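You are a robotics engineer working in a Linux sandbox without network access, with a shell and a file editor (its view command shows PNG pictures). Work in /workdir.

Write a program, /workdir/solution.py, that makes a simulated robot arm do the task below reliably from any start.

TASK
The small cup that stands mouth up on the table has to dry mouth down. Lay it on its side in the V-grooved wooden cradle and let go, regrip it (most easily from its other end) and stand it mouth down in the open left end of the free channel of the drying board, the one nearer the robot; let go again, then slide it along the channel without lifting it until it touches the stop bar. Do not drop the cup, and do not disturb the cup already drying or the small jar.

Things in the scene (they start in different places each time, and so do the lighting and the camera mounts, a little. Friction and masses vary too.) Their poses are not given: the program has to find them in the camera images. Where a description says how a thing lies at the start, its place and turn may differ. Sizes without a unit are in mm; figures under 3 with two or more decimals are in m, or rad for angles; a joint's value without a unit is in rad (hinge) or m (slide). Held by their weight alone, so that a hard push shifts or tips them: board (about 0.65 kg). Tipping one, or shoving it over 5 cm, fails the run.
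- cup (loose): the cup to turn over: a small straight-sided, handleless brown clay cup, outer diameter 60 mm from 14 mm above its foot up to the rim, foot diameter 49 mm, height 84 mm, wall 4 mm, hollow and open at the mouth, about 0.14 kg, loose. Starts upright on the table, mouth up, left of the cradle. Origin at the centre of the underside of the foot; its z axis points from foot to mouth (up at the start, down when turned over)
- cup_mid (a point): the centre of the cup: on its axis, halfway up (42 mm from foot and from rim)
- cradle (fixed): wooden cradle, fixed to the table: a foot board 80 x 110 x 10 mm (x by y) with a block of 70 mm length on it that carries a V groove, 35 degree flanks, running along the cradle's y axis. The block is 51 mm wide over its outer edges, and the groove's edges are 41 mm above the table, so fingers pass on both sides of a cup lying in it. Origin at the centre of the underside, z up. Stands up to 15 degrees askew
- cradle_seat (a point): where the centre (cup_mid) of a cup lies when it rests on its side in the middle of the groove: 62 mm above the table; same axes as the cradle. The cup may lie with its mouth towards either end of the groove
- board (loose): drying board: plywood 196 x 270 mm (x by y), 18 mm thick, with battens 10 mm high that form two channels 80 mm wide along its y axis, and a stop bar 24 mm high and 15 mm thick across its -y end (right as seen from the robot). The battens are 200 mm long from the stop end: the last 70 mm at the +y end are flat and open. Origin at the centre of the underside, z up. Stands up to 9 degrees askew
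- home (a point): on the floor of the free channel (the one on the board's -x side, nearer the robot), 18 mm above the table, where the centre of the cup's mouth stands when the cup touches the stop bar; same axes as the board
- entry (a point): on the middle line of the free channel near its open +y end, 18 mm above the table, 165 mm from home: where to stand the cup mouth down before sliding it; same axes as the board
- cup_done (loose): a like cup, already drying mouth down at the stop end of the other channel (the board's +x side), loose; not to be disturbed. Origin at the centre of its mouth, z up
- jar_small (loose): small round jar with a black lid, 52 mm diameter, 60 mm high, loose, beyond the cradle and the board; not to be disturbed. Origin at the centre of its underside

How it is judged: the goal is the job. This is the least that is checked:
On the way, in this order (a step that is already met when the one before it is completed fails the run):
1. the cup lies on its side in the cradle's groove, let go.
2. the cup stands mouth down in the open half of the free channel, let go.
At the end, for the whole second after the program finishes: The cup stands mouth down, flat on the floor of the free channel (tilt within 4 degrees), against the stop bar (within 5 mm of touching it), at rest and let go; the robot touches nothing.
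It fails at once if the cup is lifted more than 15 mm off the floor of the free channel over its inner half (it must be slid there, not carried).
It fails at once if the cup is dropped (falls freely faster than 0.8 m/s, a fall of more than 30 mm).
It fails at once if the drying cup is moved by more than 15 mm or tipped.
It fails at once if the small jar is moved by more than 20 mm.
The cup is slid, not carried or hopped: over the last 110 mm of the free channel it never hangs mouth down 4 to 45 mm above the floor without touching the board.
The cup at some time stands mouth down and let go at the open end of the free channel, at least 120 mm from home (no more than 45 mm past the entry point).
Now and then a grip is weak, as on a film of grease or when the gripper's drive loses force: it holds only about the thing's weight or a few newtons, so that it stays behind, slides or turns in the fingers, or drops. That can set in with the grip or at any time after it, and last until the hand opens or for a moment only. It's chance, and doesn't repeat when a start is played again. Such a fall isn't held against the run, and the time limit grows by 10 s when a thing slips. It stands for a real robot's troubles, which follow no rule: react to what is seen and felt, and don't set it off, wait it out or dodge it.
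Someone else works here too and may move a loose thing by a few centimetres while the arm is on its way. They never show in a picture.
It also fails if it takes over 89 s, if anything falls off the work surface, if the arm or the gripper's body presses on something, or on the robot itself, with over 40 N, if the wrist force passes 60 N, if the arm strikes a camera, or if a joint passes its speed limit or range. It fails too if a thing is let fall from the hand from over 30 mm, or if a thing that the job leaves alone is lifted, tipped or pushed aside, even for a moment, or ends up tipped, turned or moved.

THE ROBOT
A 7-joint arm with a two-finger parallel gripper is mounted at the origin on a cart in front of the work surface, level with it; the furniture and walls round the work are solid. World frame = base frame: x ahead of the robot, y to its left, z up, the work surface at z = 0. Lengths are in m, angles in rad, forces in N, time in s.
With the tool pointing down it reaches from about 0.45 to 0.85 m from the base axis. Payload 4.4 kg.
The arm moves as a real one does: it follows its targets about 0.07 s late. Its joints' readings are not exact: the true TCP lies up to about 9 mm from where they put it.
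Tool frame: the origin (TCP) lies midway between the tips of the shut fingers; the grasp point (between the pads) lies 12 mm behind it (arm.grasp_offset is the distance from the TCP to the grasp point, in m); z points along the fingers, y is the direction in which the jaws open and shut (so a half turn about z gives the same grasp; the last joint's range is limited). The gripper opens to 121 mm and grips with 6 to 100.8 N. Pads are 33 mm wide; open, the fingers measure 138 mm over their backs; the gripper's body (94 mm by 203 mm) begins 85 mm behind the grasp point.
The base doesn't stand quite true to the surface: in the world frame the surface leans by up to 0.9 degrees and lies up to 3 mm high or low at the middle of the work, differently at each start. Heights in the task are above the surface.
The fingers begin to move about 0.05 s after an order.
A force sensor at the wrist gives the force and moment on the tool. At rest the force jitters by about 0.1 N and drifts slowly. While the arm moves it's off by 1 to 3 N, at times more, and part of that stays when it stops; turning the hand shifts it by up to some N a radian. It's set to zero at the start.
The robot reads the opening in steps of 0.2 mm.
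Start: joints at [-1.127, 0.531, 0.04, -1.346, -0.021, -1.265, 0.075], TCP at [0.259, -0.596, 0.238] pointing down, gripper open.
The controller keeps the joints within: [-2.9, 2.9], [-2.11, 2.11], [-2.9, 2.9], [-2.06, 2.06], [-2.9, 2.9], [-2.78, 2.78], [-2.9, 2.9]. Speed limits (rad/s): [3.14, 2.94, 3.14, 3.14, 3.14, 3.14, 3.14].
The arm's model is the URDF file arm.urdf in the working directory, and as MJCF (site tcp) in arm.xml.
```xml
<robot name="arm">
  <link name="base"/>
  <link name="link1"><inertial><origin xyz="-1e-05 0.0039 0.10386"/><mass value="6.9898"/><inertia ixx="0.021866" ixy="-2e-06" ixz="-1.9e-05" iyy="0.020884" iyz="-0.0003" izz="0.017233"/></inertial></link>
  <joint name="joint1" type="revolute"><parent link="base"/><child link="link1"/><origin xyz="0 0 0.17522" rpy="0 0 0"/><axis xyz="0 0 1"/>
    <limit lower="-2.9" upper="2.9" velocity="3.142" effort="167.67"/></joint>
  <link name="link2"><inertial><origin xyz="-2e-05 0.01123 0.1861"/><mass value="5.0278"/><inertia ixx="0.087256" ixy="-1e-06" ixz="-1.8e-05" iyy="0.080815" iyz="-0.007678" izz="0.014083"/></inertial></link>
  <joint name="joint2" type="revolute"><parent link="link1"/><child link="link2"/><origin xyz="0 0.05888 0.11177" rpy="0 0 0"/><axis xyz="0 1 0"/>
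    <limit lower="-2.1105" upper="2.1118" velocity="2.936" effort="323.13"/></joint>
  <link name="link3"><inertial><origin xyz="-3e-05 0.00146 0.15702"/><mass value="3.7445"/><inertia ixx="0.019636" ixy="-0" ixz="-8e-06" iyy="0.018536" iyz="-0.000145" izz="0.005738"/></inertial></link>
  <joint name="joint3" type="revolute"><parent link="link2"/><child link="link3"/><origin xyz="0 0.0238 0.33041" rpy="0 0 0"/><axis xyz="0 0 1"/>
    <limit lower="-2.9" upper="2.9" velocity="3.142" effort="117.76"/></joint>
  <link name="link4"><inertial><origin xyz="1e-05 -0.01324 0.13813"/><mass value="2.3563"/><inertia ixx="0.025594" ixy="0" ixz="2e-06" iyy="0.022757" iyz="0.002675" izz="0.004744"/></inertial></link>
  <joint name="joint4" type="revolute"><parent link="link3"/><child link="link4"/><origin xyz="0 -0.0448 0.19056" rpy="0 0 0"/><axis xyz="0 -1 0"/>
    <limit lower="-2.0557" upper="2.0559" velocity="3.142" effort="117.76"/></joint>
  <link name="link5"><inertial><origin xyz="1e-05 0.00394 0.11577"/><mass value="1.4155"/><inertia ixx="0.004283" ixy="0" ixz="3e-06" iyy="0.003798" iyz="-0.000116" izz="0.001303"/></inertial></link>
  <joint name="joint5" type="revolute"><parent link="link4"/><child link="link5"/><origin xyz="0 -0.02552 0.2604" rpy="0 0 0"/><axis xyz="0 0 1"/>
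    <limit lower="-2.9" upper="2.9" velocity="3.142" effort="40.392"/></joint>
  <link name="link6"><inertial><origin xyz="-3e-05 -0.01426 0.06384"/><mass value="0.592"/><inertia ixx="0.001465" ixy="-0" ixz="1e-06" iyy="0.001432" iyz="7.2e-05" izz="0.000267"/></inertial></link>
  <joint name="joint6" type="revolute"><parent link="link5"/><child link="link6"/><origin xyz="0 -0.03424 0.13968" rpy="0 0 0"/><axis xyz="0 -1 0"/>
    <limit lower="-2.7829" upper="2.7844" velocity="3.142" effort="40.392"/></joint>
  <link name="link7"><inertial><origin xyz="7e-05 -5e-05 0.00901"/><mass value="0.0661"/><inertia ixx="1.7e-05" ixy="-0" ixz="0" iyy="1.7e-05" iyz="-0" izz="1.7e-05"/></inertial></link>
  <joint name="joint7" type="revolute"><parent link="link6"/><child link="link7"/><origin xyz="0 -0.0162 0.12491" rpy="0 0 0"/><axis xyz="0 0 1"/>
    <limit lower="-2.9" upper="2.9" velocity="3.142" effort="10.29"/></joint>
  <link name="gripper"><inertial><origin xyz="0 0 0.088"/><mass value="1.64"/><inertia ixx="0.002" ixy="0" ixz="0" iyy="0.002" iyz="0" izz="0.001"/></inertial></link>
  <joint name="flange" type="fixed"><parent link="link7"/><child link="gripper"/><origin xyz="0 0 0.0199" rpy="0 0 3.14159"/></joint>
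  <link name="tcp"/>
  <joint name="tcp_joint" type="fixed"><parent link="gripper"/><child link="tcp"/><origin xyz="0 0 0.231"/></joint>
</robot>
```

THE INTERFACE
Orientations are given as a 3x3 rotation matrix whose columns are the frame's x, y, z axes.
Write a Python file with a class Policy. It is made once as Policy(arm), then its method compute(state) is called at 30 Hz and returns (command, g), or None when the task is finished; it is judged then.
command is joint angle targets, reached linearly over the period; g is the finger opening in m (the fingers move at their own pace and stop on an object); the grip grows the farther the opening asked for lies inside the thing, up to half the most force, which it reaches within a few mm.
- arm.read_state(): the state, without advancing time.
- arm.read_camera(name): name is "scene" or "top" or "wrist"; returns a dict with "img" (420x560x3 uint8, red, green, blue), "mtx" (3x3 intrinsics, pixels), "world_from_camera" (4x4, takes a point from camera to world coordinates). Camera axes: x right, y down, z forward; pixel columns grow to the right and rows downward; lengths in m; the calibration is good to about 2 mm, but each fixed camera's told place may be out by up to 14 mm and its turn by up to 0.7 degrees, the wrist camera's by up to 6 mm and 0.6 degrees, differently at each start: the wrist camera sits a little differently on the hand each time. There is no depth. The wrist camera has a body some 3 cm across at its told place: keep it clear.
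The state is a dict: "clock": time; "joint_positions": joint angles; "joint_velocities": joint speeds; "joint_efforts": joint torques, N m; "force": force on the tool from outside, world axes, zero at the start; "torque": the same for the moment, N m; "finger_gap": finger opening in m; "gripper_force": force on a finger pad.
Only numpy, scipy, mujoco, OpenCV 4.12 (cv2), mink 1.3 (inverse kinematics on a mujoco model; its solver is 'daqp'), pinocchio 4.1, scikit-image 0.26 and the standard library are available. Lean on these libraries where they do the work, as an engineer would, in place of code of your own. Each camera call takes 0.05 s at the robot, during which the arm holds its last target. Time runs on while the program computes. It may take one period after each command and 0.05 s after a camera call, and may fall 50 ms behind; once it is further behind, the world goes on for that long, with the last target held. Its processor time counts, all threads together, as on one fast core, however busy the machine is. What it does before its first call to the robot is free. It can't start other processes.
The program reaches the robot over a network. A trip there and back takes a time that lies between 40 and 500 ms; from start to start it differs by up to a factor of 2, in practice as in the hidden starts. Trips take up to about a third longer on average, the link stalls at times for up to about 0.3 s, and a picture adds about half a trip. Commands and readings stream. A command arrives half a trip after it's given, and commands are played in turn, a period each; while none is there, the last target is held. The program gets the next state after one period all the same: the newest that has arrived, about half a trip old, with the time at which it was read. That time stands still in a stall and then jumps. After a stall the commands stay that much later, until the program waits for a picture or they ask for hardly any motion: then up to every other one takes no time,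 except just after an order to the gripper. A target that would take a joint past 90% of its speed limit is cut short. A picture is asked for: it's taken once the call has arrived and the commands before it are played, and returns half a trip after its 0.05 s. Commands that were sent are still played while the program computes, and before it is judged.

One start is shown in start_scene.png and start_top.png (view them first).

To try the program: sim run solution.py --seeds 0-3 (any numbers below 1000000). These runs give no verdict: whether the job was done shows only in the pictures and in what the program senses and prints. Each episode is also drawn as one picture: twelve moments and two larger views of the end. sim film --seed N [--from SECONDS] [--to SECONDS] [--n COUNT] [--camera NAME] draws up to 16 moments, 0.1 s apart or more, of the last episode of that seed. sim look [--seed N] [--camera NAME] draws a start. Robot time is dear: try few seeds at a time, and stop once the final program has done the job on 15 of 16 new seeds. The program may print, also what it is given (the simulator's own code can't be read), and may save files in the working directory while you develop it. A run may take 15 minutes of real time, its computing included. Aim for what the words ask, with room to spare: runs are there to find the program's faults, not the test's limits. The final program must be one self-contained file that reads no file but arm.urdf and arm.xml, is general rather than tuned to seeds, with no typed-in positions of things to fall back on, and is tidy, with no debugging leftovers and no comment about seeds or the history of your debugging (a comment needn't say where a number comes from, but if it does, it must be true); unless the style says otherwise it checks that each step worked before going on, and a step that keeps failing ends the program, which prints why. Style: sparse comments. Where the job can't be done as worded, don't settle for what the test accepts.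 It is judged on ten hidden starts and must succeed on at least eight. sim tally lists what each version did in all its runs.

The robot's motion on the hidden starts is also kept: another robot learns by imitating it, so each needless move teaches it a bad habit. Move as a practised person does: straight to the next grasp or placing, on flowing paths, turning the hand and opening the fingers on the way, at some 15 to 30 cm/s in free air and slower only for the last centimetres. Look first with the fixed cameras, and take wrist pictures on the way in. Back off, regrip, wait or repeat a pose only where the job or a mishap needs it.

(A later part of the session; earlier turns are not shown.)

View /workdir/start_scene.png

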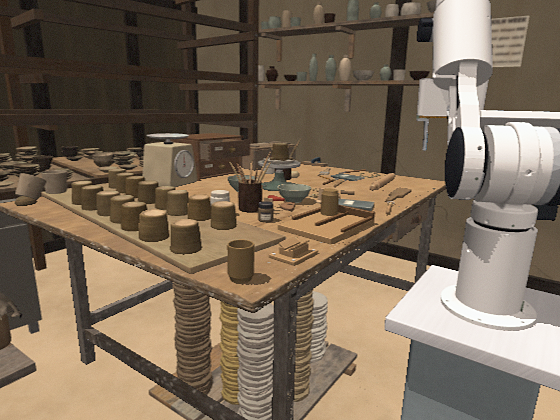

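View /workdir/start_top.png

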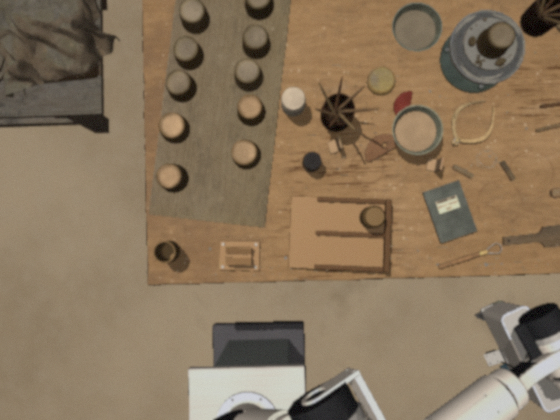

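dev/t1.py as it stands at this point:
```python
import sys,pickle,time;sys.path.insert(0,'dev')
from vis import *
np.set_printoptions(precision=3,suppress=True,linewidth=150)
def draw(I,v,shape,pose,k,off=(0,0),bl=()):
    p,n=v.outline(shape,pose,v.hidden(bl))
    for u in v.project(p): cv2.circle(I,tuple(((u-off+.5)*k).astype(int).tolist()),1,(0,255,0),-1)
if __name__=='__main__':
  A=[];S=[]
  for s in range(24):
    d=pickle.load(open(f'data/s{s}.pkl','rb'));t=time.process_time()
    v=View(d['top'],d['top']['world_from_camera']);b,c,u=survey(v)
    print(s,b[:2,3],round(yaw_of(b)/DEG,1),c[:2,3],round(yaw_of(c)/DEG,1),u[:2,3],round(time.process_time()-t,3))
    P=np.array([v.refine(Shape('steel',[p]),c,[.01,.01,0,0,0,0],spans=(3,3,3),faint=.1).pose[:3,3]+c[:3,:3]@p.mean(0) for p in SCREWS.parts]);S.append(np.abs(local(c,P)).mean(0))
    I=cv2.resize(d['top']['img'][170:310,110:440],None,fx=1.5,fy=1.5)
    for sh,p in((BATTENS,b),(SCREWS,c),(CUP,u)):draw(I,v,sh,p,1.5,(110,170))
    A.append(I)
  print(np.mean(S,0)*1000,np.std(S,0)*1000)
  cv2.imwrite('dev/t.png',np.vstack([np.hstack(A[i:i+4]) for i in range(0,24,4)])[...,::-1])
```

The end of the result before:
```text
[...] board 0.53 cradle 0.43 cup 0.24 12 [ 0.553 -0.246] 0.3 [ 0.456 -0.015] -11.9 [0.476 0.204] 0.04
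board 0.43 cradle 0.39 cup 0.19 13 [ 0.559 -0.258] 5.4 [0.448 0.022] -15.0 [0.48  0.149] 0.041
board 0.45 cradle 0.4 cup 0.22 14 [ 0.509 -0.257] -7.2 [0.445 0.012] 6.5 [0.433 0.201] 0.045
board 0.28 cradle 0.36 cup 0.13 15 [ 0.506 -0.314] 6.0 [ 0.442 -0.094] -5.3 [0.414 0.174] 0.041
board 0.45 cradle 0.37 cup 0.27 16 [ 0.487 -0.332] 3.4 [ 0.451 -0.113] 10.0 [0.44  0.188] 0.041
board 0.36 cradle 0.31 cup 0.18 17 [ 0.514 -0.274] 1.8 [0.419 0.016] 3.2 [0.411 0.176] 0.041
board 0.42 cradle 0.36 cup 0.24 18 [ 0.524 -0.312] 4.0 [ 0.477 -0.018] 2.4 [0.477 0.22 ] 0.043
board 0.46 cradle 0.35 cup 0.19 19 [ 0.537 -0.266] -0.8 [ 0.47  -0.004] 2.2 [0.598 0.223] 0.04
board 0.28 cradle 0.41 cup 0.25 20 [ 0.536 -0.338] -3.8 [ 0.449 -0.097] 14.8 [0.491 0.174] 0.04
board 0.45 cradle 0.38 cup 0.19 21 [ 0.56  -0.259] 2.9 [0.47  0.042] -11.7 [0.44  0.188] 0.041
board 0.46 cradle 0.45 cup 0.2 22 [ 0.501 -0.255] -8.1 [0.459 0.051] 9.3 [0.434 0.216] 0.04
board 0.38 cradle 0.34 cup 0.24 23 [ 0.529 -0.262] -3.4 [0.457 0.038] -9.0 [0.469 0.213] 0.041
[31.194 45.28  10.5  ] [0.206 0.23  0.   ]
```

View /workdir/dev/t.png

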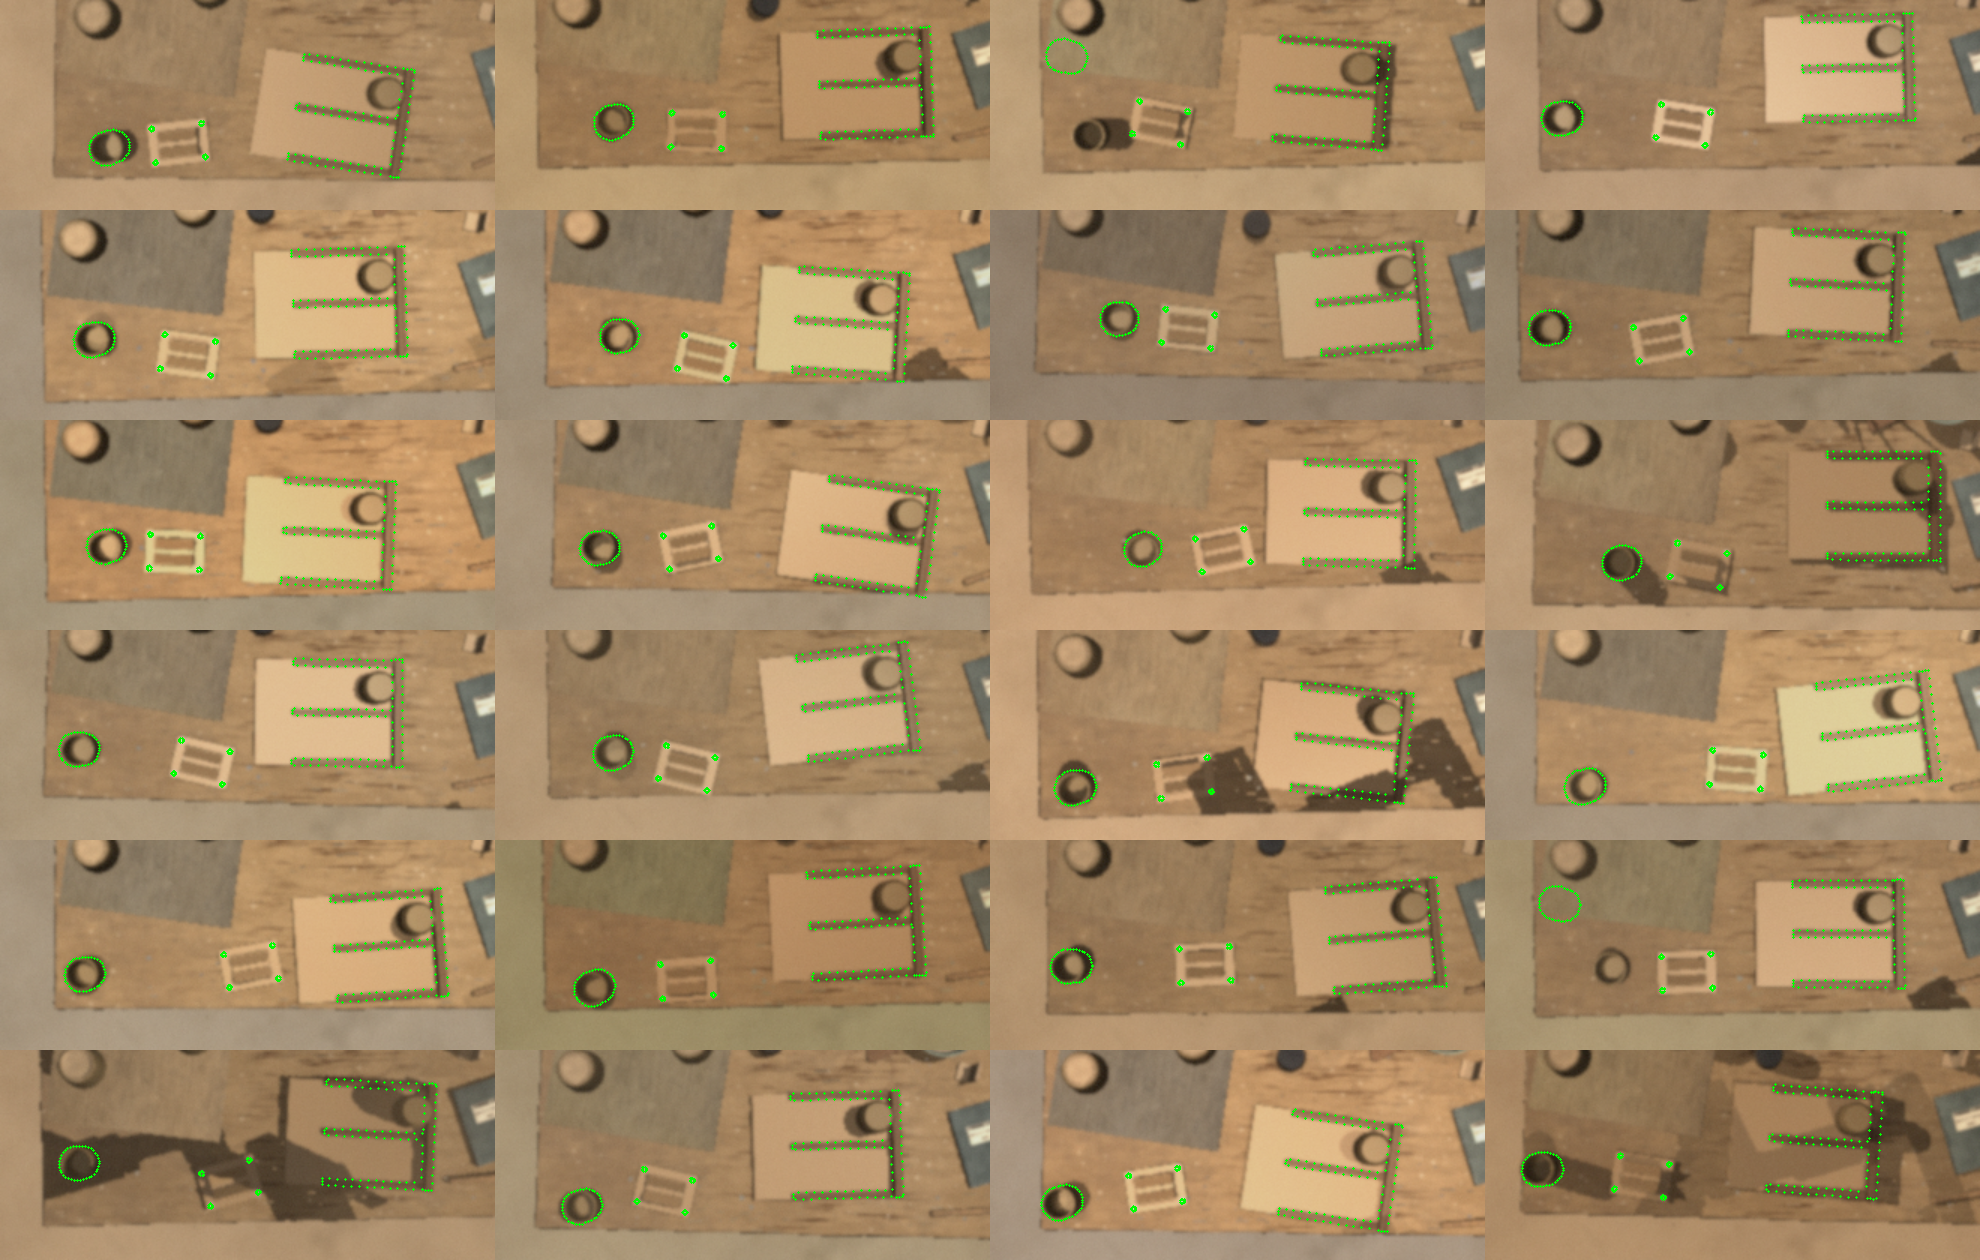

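```bash
cd /workdir; cat > dev/t2.py <<'E'
from t1 import *
A=[]
for s in (1,2,6,8,15,19,20,17):
    d=pickle.load(open(f'data/s{s}.pkl','rb'))
    v=View(d['top'],d['top']['world_from_camera']);sl=np.s_[170:310,110:440]
    f=lambda x,l,h:cv2.applyColorMap(np.clip((x[sl]-l)/(h-l)*255,0,255).astype(np.uint8),cv2.COLORMAP_TURBO)
    A.append(np.hstack([d['top']['img'][sl][...,::-1],f(v.hue,-.15,.15),f(v.warmth/v.wood_warmth,.5,1.5),f(v.colour('clay'),0,1)]))
cv2.imwrite('dev/t.png',cv2.resize(np.vstack(A),None,fx=1.4,fy=1.4))
E
python dev/t2.py
cat > dev/reach.py <<'E'
import numpy as np,mujoco
from scipy.optimize import minimize
from scipy.spatial.transform import Rotation as Ro
m=mujoco.MjModel.from_xml_path('arm.xml');D=mujoco.MjData(m)
B=np.array([[0,-1,0],[-1,0,0],[0,0,-1.]])
def best(p,yaw,tilt,q3,roll=0):
    R=Ro.from_euler('ZYX',np.radians([yaw,roll,-tilt])).as_matrix()@B
    def c(q):
        D.qpos[:]=q;mujoco.mj_kinematics(m,D);M=D.site_xmat[0].reshape(3,3)
        return np.r_[D.site_xpos[0]-.012*M[:,2]-p,Ro.from_matrix(M@R.T).as_rotvec(),q[2]-q3]
    from scipy.optimize import least_squares
    r=least_squares(c,[.5*np.sign(tilt)-q3*.6,.6,q3,-1.9,-.6*np.sign(tilt),-1.1,1.6+tilt/45]);return r.x
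np.set_printoptions(precision=2,suppress=True,linewidth=150)
for p,yaw in(([.45,-.1,.062],15),([.45,0,.062],0),([.43,0,.062],10),([.45,.05,.062],-15)):
  for tilt in (60,45,30,0,-30,-45):
    print(p,yaw,tilt,'q3:',np.array([best(p,yaw,tilt,q3)[3] for q3 in(-1.2,-.8,-.4,0,.4,.8,1.2)]),'roll:',np.array([best(p,yaw,tilt,0,r)[3] for r in(10,20,30)]))
for q3 in(-1.2,-.8,-.4,0): print(best([.45,-.1,.062],15,45,q3,15),best([.45,.05,.062],-15,-45,q3,10))
E
python dev/reach.py
```

View /workdir/dev/t.png

```text
[0.45, -0.1, 0.062] 15 60 q3: [-2.01 -2.2  -2.28 -2.34 -2.41 -2.47 -2.51] roll: [-2.26 -2.18 -2.09]
[0.45, -0.1, 0.062] 15 45 q3: [-2.03 -2.2  -2.31 -2.37 -2.44 -2.49 -2.54] roll: [-2.25 -2.13 -2.01]
[0.45, -0.1, 0.062] 15 30 q3: [-2.   -2.12 -2.27 -2.35 -2.41 -2.47 -2.52] roll: [-2.19 -2.04 -1.91]
[0.45, -0.1, 0.062] 15 0 q3: [-1.83 -1.89 -1.97 -2.07 -2.17 -2.26 -2.33] roll: [-1.94 -1.8  -1.66]
[0.45, -0.1, 0.062] 15 -30 q3: [-1.57 -1.61 -1.68 -1.76 -1.85 -1.94 -2.02] roll: [-1.66 -1.55 -1.44]
[0.45, -0.1, 0.062] 15 -45 q3: [-1.43 -1.47 -1.53 -1.61 -1.7  -1.79 -1.87] roll: [-1.53 -1.44 -1.34]
[0.45, 0, 0.062] 0 60 q3: [-1.71 -1.8  -1.89 -1.98 -2.05 -2.12 -2.16] roll: [-1.9  -1.82 -1.73]
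[0.45, 0, 0.062] 0 45 q3: [-1.78 -1.87 -1.97 -2.06 -2.14 -2.2  -2.25] roll: [-1.94 -1.82 -1.71]
[0.45, 0, 0.062] 0 30 q3: [-1.83 -1.92 -2.03 -2.12 -2.2  -2.27 -2.32] roll: [-1.97 -1.82 -1.68]
[0.45, 0, 0.062] 0 0 q3: [-1.86 -1.91 -2.   -2.1  -2.2  -2.29 -2.35] roll: [-1.94 -1.78 -1.63]
[0.45, 0, 0.062] 0 -30 q3: [-1.79 -1.82 -1.89 -1.96 -2.05 -2.14 -2.23] roll: [-1.84 -1.72 -1.59]
[0.45, 0, 0.062] 0 -45 q3: [-1.72 -1.75 -1.81 -1.88 -1.97 -2.06 -2.15] roll: [-1.79 -1.68 -1.58]
[0.43, 0, 0.062] 10 60 q3: [-1.87 -1.98 -2.08 -2.16 -2.23 -2.29 -2.33] roll: [-2.08 -1.99 -1.91]
[0.43, 0, 0.062] 10 45 q3: [-1.92 -2.03 -2.14 -2.22 -2.3  -2.36 -2.4 ] roll: [-2.1  -1.99 -1.87]
[0.43, 0, 0.062] 10 30 q3: [-1.95 -2.05 -2.17 -2.26 -2.33 -2.4  -2.44] roll: [-2.1  -1.96 -1.82]
[0.43, 0, 0.062] 10 0 q3: [-1.91 -1.96 -2.05 -2.15 -2.25 -2.33 -2.4 ] roll: [-2.   -1.85 -1.7 ]
[0.43, 0, 0.062] 10 -30 q3: [-1.77 -1.8  -1.87 -1.95 -2.04 -2.12 -2.21] roll: [-1.84 -1.72 -1.6 ]
[0.43, 0, 0.062] 10 -45 q3: [-1.67 -1.7  -1.76 -1.84 -1.93 -2.01 -2.1 ] roll: [-1.75 -1.65 -1.56]
[0.45, 0.05, 0.062] -15 60 q3: [-1.45 -1.52 -1.61 -1.69 -1.78 -1.85 -1.9 ] roll: [-1.62 -1.55 -1.47]
[0.45, 0.05, 0.062] -15 45 q3: [-1.57 -1.64 -1.73 -1.82 -1.9  -1.97 -2.02] roll: [-1.71 -1.6  -1.49]
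[0.45, 0.05, 0.062] -15 30 q3: [-1.67 -1.75 -1.84 -1.93 -2.02 -2.09 -2.15] roll: [-1.8  -1.67 -1.53]
[0.45, 0.05, 0.062] -15 0 q3: [-1.85 -1.91 -1.99 -2.1  -2.19 -2.28 -2.35] roll: [-1.93 -1.78 -1.63]
[0.45, 0.05, 0.062] -15 -30 q3: [-1.95 -1.98 -2.03 -2.11 -2.19 -2.28 -2.38] roll: [-1.98 -1.86 -1.73]
[0.45, 0.05, 0.062] -15 -45 q3: [-1.94 -1.97 -2.02 -2.09 -2.16 -2.24 -2.34] roll: [-1.99 -1.88 -1.78]
[ 1.04  1.42 -1.2  -1.88  0.67 -0.72  0.94] [ 0.21  1.32 -1.2  -1.83  1.5  -1.95  0.36]
[ 0.94  1.07 -0.8  -2.   -0.13 -0.58  1.69] [ 0.07  1.   -0.8  -1.86  1.29 -1.54  0.48]
[ 0.69  0.82 -0.4  -2.11 -0.75 -0.73  2.24] [-0.15  0.8  -0.4  -1.92  1.09 -1.25  0.61]
[ 0.39  0.7   0.   -2.19 -1.   -0.94  2.48] [-0.42  0.69  0.   -1.99  0.92 -1.03  0.77]
```

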